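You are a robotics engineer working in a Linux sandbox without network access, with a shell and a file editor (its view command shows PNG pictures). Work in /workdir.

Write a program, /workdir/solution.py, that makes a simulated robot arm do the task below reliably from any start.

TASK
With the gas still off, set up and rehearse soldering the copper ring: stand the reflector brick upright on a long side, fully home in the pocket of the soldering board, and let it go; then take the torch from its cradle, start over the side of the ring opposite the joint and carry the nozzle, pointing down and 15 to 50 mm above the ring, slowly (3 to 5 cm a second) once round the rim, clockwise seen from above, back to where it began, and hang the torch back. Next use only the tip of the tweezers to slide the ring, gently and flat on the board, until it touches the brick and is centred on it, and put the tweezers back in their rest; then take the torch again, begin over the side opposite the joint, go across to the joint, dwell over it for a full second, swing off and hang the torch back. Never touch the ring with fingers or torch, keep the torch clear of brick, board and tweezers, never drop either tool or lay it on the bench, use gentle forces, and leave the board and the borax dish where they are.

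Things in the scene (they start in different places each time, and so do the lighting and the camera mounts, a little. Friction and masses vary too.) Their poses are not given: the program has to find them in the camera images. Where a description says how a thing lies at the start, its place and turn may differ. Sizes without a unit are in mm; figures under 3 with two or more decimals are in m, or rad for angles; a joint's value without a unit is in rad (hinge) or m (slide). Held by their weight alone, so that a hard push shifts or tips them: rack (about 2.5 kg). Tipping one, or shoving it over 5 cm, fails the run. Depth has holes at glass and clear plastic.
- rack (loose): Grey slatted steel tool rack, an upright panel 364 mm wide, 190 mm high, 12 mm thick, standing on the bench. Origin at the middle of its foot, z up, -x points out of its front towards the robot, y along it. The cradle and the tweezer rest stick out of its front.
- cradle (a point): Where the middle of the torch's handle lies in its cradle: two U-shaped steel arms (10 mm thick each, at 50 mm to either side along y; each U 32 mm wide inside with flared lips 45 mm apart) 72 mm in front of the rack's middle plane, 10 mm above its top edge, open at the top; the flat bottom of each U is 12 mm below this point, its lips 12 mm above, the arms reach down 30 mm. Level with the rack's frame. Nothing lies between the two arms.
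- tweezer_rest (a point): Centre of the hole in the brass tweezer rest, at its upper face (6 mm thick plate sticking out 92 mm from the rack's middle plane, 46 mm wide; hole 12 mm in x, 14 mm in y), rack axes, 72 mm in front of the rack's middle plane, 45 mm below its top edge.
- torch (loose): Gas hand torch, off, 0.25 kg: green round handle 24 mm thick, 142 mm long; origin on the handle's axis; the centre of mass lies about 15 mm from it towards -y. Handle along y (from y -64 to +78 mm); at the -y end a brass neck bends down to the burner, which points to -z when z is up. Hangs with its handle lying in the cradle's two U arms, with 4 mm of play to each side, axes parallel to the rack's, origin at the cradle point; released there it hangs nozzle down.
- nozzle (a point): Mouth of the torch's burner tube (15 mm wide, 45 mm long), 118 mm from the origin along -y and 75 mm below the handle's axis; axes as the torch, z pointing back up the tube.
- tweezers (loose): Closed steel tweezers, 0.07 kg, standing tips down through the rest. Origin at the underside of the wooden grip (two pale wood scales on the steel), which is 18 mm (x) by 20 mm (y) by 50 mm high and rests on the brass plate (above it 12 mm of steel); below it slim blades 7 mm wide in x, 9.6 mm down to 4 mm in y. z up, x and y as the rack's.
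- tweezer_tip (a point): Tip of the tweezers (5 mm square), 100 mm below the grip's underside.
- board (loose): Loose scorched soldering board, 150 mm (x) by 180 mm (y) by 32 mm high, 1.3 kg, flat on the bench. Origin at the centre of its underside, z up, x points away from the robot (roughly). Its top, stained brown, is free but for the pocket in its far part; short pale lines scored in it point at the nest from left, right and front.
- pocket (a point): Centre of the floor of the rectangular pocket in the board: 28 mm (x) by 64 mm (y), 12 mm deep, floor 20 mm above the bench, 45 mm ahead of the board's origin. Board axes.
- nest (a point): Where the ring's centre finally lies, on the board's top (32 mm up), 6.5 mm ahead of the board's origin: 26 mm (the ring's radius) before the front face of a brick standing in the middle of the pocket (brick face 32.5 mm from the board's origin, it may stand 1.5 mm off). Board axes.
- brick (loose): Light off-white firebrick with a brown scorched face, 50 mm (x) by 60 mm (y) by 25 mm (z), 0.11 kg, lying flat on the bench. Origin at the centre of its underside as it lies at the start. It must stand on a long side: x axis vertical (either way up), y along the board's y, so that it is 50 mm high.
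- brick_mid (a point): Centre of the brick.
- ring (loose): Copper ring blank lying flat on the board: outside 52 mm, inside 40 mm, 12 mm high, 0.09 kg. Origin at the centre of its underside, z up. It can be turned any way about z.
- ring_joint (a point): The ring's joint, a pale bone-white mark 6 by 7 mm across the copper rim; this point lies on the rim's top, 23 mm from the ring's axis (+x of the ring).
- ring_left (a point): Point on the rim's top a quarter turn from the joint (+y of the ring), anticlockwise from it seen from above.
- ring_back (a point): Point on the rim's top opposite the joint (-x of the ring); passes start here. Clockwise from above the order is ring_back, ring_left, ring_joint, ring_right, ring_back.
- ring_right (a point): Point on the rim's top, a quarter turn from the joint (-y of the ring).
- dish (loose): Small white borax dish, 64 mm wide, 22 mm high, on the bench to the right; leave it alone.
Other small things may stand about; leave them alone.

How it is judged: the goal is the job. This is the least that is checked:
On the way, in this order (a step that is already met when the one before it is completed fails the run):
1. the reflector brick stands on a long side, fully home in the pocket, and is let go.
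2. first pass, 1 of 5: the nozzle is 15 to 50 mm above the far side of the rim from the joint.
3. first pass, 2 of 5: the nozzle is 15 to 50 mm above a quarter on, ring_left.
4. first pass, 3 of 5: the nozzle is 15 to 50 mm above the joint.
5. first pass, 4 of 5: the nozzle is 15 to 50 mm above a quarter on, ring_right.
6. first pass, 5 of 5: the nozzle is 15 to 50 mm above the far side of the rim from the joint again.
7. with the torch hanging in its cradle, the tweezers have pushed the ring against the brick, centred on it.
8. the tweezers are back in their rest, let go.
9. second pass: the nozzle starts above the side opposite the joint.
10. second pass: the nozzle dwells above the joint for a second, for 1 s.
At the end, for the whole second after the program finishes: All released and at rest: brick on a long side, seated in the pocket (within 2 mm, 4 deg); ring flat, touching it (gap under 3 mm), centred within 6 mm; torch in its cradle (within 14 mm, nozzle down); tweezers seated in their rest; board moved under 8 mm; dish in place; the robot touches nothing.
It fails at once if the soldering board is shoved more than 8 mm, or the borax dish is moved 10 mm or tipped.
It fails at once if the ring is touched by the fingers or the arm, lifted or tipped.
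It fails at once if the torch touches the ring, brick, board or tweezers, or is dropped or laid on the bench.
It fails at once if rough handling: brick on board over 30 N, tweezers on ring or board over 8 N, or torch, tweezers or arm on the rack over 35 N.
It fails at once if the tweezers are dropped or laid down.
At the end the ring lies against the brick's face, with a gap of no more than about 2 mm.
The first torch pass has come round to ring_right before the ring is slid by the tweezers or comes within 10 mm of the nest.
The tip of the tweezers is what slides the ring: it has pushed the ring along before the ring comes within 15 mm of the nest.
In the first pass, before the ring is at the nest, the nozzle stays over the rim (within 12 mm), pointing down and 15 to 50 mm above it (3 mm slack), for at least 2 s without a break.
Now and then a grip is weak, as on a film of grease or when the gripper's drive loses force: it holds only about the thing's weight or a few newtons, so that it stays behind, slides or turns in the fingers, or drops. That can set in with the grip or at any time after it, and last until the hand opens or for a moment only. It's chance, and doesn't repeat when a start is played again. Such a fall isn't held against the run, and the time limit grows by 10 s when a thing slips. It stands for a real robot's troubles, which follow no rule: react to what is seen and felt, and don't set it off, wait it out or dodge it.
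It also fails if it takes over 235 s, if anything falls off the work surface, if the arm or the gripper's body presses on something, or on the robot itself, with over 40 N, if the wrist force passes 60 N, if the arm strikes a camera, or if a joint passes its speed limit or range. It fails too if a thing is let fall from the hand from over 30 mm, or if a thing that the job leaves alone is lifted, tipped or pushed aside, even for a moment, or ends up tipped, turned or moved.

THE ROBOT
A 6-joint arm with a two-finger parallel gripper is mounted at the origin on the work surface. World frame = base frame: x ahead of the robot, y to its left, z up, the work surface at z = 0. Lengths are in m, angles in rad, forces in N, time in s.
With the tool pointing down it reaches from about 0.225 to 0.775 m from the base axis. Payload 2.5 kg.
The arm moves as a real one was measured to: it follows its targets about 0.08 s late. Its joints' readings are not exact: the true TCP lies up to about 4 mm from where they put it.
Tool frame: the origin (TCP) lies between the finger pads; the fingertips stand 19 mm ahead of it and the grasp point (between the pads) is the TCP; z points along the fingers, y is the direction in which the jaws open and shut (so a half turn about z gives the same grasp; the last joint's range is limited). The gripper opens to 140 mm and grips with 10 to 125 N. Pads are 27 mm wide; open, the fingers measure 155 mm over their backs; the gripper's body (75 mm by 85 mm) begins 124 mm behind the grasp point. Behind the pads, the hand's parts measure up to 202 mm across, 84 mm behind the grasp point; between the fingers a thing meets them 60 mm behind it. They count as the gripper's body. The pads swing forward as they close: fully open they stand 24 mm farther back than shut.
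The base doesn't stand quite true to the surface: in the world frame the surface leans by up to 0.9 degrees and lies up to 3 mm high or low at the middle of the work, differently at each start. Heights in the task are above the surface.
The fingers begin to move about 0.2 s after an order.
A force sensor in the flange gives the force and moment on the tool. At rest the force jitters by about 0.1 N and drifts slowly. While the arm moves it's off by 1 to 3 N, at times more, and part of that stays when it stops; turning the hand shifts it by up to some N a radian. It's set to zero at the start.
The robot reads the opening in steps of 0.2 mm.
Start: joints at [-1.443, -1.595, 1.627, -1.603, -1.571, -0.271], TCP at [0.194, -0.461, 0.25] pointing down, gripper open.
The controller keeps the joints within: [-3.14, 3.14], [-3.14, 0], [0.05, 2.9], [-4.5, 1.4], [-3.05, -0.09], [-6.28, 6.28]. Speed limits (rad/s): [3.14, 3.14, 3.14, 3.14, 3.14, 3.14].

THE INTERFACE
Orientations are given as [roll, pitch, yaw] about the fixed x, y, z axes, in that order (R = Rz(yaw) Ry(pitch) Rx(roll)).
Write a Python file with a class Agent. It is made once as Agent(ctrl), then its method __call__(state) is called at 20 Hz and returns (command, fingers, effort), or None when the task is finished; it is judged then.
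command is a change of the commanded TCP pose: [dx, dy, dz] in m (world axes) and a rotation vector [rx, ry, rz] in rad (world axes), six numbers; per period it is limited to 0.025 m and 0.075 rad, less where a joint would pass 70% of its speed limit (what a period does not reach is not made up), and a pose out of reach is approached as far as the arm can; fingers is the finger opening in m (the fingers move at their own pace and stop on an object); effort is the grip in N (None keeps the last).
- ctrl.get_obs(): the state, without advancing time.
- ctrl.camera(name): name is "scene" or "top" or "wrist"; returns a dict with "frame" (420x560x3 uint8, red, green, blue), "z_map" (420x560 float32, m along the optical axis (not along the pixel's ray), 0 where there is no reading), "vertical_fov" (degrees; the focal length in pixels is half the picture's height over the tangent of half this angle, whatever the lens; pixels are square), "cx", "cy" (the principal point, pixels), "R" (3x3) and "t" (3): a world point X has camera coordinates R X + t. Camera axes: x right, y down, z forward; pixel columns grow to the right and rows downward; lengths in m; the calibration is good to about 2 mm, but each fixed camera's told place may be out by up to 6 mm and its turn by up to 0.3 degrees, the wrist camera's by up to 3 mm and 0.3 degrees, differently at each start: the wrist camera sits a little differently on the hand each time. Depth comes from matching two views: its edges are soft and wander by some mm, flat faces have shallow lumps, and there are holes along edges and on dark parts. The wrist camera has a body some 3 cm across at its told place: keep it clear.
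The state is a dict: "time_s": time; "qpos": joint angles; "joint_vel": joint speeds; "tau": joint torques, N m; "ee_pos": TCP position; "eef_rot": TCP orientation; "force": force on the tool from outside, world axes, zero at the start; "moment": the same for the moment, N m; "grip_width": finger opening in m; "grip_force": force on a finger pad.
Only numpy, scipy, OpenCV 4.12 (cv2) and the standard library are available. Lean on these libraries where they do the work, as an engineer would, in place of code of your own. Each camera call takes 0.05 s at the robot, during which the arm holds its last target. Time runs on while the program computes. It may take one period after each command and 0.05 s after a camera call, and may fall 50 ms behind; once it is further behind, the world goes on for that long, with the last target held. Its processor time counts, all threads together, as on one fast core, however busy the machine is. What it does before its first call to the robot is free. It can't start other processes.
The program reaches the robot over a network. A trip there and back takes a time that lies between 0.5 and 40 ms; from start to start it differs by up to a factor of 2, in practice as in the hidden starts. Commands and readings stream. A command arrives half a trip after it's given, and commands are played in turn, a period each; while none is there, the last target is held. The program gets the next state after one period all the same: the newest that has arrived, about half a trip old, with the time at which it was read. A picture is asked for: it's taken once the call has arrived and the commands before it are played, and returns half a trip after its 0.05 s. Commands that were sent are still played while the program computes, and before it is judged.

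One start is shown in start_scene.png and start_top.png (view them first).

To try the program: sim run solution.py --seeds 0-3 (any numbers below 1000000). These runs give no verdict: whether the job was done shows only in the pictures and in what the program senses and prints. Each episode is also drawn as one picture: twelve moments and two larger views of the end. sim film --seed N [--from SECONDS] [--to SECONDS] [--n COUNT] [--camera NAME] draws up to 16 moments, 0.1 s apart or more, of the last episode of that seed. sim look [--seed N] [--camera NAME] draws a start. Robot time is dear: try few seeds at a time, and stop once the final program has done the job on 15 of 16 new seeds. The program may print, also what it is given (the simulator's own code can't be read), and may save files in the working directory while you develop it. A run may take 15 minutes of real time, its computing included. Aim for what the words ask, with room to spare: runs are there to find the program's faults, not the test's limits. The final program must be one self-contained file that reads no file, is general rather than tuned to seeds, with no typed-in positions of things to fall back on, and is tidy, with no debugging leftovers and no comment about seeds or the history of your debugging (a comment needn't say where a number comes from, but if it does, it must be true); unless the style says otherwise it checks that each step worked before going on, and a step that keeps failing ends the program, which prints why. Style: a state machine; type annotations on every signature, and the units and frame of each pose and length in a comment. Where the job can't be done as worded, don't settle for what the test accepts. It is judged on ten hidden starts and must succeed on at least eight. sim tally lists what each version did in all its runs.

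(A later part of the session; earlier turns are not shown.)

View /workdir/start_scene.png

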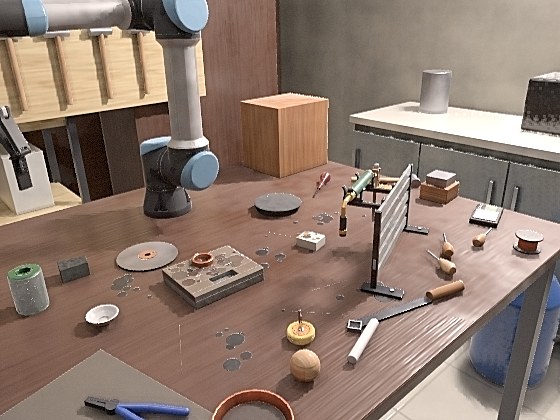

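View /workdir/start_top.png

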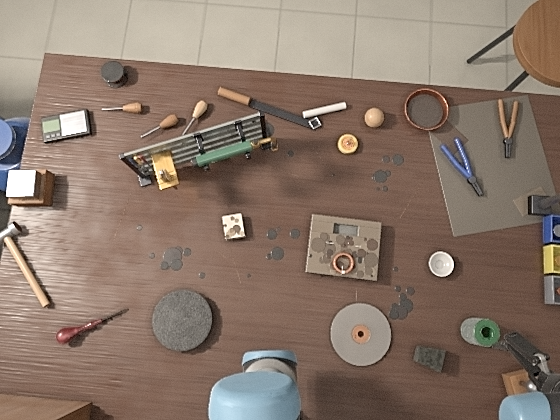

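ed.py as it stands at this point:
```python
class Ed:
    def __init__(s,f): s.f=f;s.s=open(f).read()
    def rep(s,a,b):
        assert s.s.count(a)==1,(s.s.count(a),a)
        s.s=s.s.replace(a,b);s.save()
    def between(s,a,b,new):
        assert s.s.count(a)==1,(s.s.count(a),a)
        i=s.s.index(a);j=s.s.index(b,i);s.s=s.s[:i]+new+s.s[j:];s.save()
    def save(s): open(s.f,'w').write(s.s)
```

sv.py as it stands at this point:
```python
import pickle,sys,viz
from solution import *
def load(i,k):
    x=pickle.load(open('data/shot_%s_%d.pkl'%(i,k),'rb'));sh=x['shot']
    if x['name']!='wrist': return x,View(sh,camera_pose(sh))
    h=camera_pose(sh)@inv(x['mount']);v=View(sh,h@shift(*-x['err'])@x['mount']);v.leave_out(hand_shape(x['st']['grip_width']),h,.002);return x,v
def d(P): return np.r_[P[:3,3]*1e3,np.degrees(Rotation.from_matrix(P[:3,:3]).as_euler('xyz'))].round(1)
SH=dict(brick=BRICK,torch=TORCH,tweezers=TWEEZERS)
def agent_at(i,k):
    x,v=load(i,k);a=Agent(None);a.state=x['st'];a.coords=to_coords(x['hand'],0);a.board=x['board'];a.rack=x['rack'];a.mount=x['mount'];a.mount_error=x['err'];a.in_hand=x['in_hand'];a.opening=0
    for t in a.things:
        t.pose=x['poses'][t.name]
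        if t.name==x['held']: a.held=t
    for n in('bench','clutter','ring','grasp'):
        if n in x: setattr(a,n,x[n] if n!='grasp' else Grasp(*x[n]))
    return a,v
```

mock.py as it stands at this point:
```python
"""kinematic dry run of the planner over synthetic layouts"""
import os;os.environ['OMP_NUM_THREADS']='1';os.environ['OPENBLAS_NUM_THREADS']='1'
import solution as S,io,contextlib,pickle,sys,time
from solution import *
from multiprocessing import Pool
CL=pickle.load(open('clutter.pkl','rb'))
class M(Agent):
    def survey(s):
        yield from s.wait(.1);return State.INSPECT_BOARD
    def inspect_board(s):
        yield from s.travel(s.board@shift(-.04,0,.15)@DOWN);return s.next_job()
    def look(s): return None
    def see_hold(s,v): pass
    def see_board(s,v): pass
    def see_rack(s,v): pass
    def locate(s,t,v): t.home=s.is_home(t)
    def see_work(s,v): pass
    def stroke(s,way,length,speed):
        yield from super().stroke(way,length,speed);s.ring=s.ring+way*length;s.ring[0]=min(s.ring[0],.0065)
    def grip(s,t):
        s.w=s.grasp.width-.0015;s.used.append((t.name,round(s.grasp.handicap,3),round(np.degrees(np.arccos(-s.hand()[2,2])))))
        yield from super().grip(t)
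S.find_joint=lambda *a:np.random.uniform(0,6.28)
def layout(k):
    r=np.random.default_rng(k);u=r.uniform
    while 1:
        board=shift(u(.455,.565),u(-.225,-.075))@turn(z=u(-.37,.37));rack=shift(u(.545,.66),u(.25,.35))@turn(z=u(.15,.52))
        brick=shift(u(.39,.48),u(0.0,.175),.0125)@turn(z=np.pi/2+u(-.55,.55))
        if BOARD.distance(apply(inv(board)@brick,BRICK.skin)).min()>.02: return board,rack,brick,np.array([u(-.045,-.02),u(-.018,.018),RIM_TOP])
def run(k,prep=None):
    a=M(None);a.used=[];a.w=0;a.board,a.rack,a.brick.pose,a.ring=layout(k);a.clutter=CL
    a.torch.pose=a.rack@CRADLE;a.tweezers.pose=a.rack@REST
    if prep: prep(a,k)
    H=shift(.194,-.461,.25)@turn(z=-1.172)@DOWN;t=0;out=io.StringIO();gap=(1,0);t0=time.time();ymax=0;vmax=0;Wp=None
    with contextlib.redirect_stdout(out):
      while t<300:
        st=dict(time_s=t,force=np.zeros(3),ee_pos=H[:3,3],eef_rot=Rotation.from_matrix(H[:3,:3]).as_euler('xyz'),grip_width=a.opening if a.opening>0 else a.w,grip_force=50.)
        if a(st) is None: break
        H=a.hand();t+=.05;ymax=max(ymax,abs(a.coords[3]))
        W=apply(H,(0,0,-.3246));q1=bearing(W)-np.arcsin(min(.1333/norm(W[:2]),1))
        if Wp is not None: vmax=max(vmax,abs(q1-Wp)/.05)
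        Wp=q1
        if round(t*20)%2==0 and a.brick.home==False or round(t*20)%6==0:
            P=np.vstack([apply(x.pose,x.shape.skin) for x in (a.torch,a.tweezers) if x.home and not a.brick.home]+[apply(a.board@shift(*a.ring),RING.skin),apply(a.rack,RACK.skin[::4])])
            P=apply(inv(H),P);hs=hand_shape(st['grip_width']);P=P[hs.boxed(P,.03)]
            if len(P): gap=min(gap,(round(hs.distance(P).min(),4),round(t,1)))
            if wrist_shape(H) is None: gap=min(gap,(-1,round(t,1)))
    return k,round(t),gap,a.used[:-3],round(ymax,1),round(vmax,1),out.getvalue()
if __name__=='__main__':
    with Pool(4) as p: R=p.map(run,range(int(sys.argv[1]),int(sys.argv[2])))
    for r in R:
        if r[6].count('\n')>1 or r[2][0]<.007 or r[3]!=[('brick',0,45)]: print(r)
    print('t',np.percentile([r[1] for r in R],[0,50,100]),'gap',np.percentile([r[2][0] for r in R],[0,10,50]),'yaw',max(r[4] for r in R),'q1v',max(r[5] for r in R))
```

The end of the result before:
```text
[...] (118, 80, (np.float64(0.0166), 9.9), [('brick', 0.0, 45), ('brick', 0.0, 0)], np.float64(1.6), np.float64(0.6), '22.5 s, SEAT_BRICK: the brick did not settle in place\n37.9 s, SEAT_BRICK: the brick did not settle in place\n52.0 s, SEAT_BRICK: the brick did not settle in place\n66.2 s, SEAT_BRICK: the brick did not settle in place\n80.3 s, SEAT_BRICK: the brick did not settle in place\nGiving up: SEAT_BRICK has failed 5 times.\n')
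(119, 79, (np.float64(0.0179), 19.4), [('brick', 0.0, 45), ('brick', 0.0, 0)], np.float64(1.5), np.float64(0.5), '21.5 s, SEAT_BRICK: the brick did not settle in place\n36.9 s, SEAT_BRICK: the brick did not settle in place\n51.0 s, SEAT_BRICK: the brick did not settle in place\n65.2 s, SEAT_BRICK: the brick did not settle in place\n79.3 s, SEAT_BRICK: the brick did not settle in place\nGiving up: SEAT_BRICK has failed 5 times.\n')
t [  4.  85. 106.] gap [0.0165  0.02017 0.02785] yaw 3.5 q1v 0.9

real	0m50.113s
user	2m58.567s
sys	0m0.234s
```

```bash
cd /workdir; python3 - <<'E'
from ed import *
e=Ed('mock.py')
e.rep("    def locate(s,t,v): t.home=s.is_home(t)","    def locate(s,t,v):\n        if t.home and t is s.brick: t.pose=s.home_of(t)\n        t.home=s.is_home(t)")
e.between("if __name__","    print('t'",'''def fall(name):
  def prep(a,k):
    r=np.random.default_rng(k+999);u=r.uniform;t=getattr(a,name)
    if name!='brick': a.brick.pose=a.home_of(a.brick);a.brick.home=True;a.circled=a.ring_placed=a.dwelt=True
    t.home=False
    while 1:
        lie=t.lies[r.integers(len(t.lies))] if name!='torch' else turn(y=r.choice([-1.52,1.52]))
        f=u(0,1);c=(1-f)*apply(a.board,(-.04,0,0))+f*apply(a.rack,(-.17,.09 if name=='tweezers' else -.06,0))+np.r_[r.normal(0,.04,2),0]
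        P=shift(*c)@turn(z=u(0,6.28))@lie;sk=apply(P,t.shape.skin);P=shift(z=.001-sk[:,2].min())@P
        if BOARD.distance(apply(inv(a.board),c[None]))[0]<.001: P=shift(z=.032)@P
        t.pose=P
        if not t.shape.near(apply(inv(P),a.obstacles(t)),.001).any(): break
  return prep
def job(k):
    m=sys.argv[3] if len(sys.argv)>3 else None
    return run(k,m and fall(m))
if __name__=='__main__':
    with Pool(4) as p: R=p.map(job,range(int(sys.argv[1]),int(sys.argv[2])))
    from collections import Counter as C
    print(C(str([(u[0],float(u[1])) for u in r[3]][:3]) for r in R).most_common(8))
    bad=[r for r in R if r[6].count('\\n')>1 or r[2][0]<.005]
    print('gave up',sum('Giving' in r[6] for r in R),'of',len(R))
    for r in bad[:14]: print(r[0],r[1],float(r[2][0]),r[2][1],r[3][:2],r[6].split('\\n')[0],'GAVEUP' if 'Giving' in r[6] else '')
''')
e.rep("a.used[:-3]","a.used")
e.rep("round(s.grasp.handicap,3)","float(round(s.grasp.handicap,3))")
E
python3 mock.py 0 160; for m in brick torch tweezers; do echo == $m; python3 mock.py 0 60 $m; done
```

```text
[("[('brick', 0.0), ('torch', 0.0), ('tweezers', 0.0)]", 125), ("[('brick', 0.0)]", 33), ('[]', 2)]
gave up 44 of 160
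4 22 0.0251 19.0 [('brick', 0.0, 45)] 21.1 s, TAKE_TORCH: the hand has no way to get at the torch GAVEUP
10 24 0.0192 20.3 [('brick', 0.0, 45)] 22.4 s, TAKE_TORCH: the hand has no way to get at the torch GAVEUP
11 81 0.0091 78.0 [('brick', 0.0, 45), ('torch', 0.0, 0)] 79.9 s, TAKE_TORCH: the hand has no way to get at the torch GAVEUP
12 23 0.0279 4.9 [('brick', 0.0, 45)] 2.3 s, TAKE_BRICK: there is no clear way for the hand GAVEUP
13 23 0.0255 19.8 [('brick', 0.0, 45)] 21.9 s, TAKE_TORCH: the hand has no way to get at the torch GAVEUP
19 23 0.0186 19.5 [('brick', 0.0, 45)] 21.6 s, TAKE_TORCH: the hand has no way to get at the torch GAVEUP
20 22 0.0298 18.6 [('brick', 0.0, 45)] 20.7 s, TAKE_TORCH: the hand has no way to get at the torch GAVEUP
24 22 0.0227 18.7 [('brick', 0.0, 45)] 20.8 s, TAKE_TORCH: the hand has no way to get at the torch GAVEUP
28 4 1.0 0 [] 2.7 s, TAKE_BRICK: the hand has no way to get at the brick GAVEUP
29 84 0.0091 81.3 [('brick', 0.0, 45), ('torch', 0.0, 0)] 83.1 s, TAKE_TORCH: the hand has no way to get at the torch GAVEUP
32 22 0.0285 18.6 [('brick', 0.0, 45)] 20.7 s, TAKE_TORCH: the hand has no way to get at the torch GAVEUP
34 11 0.0503 6.9 [('brick', 0.0, 45)] 10.2 s, SEAT_BRICK: there is no clear way for the hand GAVEUP
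39 22 0.0247 18.7 [('brick', 0.0, 45)] 20.8 s, TAKE_TORCH: the hand has no way to get at the torch GAVEUP
49 22 0.0324 18.9 [('brick', 0.0, 45)] 21.0 s, TAKE_TORCH: the hand has no way to get at the torch GAVEUP
t [  4. 105. 113.] gap [0.0091 0.0091 0.0091] yaw 2.1 q1v 1.1
== brick
[("[('brick', 0.0), ('torch', 0.0), ('tweezers', 0.0)]", 22), ("[('brick', 0.0)]", 20), ('[]', 6), ("[('brick', 0.011), ('brick', 0.0), ('torch', 0.0)]", 3), ("[('brick', 0.0), ('brick', 0.0), ('torch', 0.0)]", 3), ("[('brick', 0.011), ('brick', 0.0)]", 3), ("[('brick', 0.006), ('torch', 0.0), ('tweezers', 0.0)]", 3)]
gave up 31 of 60
0 13 0.0343 5.2 [('brick', 0.0, 45)] 11.7 s, SEAT_BRICK: the brick is held so that the hand would foul the board GAVEUP
1 117 0.0091 93.0 [('brick', 0.011, 0), ('brick', 0.0, 45)] 9.3 s, SEAT_BRICK: the brick is held so that the hand would foul the board 
4 4 1.0 0 [] 2.5 s, TAKE_BRICK: the hand has no way to get at the brick GAVEUP
5 125 0.0091 99.9 [('brick', 0.0, 45), ('brick', 0.0, 45)] 11.4 s, SEAT_BRICK: the brick is held so that the hand would foul the board 
7 4 1.0 0 [] 2.6 s, TAKE_BRICK: the hand has no way to get at the brick GAVEUP
8 118 0.0091 93.0 [('brick', 0.011, 0), ('brick', 0.0, 45)] 10.7 s, SEAT_BRICK: the brick is held so that the hand would foul the board 
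9 4 1.0 0 [] 2.4 s, TAKE_BRICK: the hand has no way to get at the brick GAVEUP
10 22 0.0052 21.2 [('brick', 0.0, 45)] 11.6 s, SEAT_BRICK: the brick is held so that the hand would foul the board GAVEUP
11 104 0.0091 100.5 [('brick', 0.011, 0), ('brick', 0.0, 45)] 11.0 s, SEAT_BRICK: the brick is held so that the hand would foul the board GAVEUP
12 37 0.0302 33.6 [('brick', 0.011, 0), ('brick', 0.0, 45)] 9.1 s, SEAT_BRICK: the brick is held so that the hand would foul the board GAVEUP
13 12 0.0544 3.9 [('brick', 0.0, 45)] 10.1 s, SEAT_BRICK: the brick is held so that the hand would foul the board GAVEUP
14 13 1.0 0 [('brick', 0.0, 45)] 11.8 s, SEAT_BRICK: the brick is held so that the hand would foul the board GAVEUP
18 12 0.0921 4.8 [('brick', 0.0, 45)] 11.0 s, SEAT_BRICK: the brick is held so that the hand would foul the board GAVEUP
19 12 0.0408 7.9 [('brick', 0.0, 45)] 10.8 s, SEAT_BRICK: the brick is held so that the hand would foul the board GAVEUP
t [  4.  90. 125.] gap [0.0052 0.0091 0.0091] yaw 3.2 q1v 1.2
== torch
[("[('torch', 0.0)]", 29), ("[('torch', 0.0), ('torch', 0.0)]", 18), ("[('torch', 0.005)]", 7), ('[]', 3), ("[('torch', 0.003)]", 1), ("[('torch', 0.0), ('torch', 0.0), ('torch', 0.0)]", 1), ("[('torch', 0.005), ('torch', 0.0)]", 1)]
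gave up 41 of 60
0 33 0.0184 14.4 [('torch', 0.0, 0), ('torch', 0.0, 0)] 18.0 s, HANG_TORCH: the torch did not settle in place 
1 19 0.0054 13.8 [('torch', 0.0, 0)] 2.7 s, TAKE_TORCH: there is no clear way for the hand GAVEUP
2 25 0.0015 8.1 [('torch', 0.0, 0)] 23.9 s, HANG_TORCH: the torch did not settle in place GAVEUP
3 32 0.0159 11.4 [('torch', 0.0, 0), ('torch', 0.0, 0)] 17.3 s, HANG_TORCH: the torch did not settle in place 
4 4 1.0 0 [] 2.5 s, TAKE_TORCH: the hand has no way to get at the torch GAVEUP
5 22 0.0054 17.4 [('torch', 0.0, 0)] 2.6 s, TAKE_TORCH: there is no clear way for the hand GAVEUP
6 21 0.0054 15.3 [('torch', 0.0, 0)] 19.2 s, HANG_TORCH: the torch did not settle in place GAVEUP
7 21 0.0054 15.6 [('torch', 0.0, 0)] 19.4 s, HANG_TORCH: the torch did not settle in place GAVEUP
8 24 0.0054 18.9 [('torch', 0.0, 0)] 2.3 s, TAKE_TORCH: there is no clear way for the hand GAVEUP
9 21 -0.0022 7.8 [('torch', 0.0, 0)] 19.6 s, HANG_TORCH: the torch did not settle in place GAVEUP
10 21 0.0064 15.6 [('torch', 0.005, 0)] 19.5 s, HANG_TORCH: the torch did not settle in place GAVEUP
11 19 0.0194 13.5 [('torch', 0.005, 0)] 2.3 s, TAKE_TORCH: there is no clear way for the hand GAVEUP
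12 18 0.0054 12.9 [('torch', 0.0, 0)] 16.7 s, HANG_TORCH: the torch did not settle in place GAVEUP
13 19 0.0054 13.8 [('torch', 0.0, 0)] 17.8 s, HANG_TORCH: the torch did not settle in place GAVEUP
t [ 4.  21.5 68. ] gap [-0.0022  0.0054  0.0184] yaw 3.4 q1v 0.6
== tweezers
[('[]', 19), ("[('tweezers', 0.0)]", 17), ("[('tweezers', 0.008)]", 11), ("[('tweezers', 0.004)]", 8), ("[('tweezers', 0.011)]", 4), ("[('tweezers', 0.007)]", 1)]
gave up 22 of 60
1 4 1.0 0 [] 2.7 s, TAKE_TWEEZERS: the hand has no way to get at the tweezers GAVEUP
2 24 0.0017 7.2 [('tweezers', 0.0, 45)] Done at 24.2 s. 
4 23 0.0005 21.0 [('tweezers', 0.011, 15)] Done at 23.4 s. 
6 24 0.0118 21.6 [('tweezers', 0.004, 30)] 2.4 s, TAKE_TWEEZERS: there is no clear way for the hand 
7 11 0.0357 6.3 [('tweezers', 0.008, 15)] 9.6 s, REST_TWEEZERS: there is no clear way for the hand GAVEUP
8 24 -1.0 22.8 [('tweezers', 0.008, 15)] Done at 23.7 s. 
9 4 1.0 0 [] 2.4 s, TAKE_TWEEZERS: the hand has no way to get at the tweezers GAVEUP
11 10 1.0 0 [('tweezers', 0.008, 15)] 8.7 s, REST_TWEEZERS: there is no clear way for the hand GAVEUP
13 4 1.0 0 [] 2.5 s, TAKE_TWEEZERS: the hand has no way to get at the tweezers GAVEUP
15 4 1.0 0 [] 2.6 s, TAKE_TWEEZERS: the hand has no way to get at the tweezers GAVEUP
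17 4 1.0 0 [] 2.4 s, TAKE_TWEEZERS: the hand has no way to get at the tweezers GAVEUP
18 25 0.0149 22.2 [('tweezers', 0.0, 45)] 2.5 s, TAKE_TWEEZERS: there is no clear way for the hand 
19 4 1.0 0 [] 2.6 s, TAKE_TWEEZERS: the hand has no way to get at the tweezers GAVEUP
20 24 0.0118 21.0 [('tweezers', 0.004, 30)] 2.4 s, TAKE_TWEEZERS: there is no clear way for the hand 
t [ 4. 23. 25.] gap [-1.000e+00  5.000e-04  1.495e-02] yaw 3.7 q1v 1.3
```

```bash
cd /workdir; python3 - <<'E'
from sv import *
x,v=load(27414,4);C=x['clutter'];Q=apply(inv(x['rack']),C)
cv2.imwrite('m.png',viz.grid([[viz.scatter(C,cv2.applyColorMap(np.clip(C[:,2]/.2*255,0,255).astype(np.uint8),cv2.COLORMAP_TURBO)[:,0],1,0,((-600,700),(0,900)),s=1,grid=50),viz.scatter(Q[abs(Q[:,1])<.25],(0,0,0),0,2,((-200,100),(-10,250)),s=2)]]))
E
```

View /workdir/m.png

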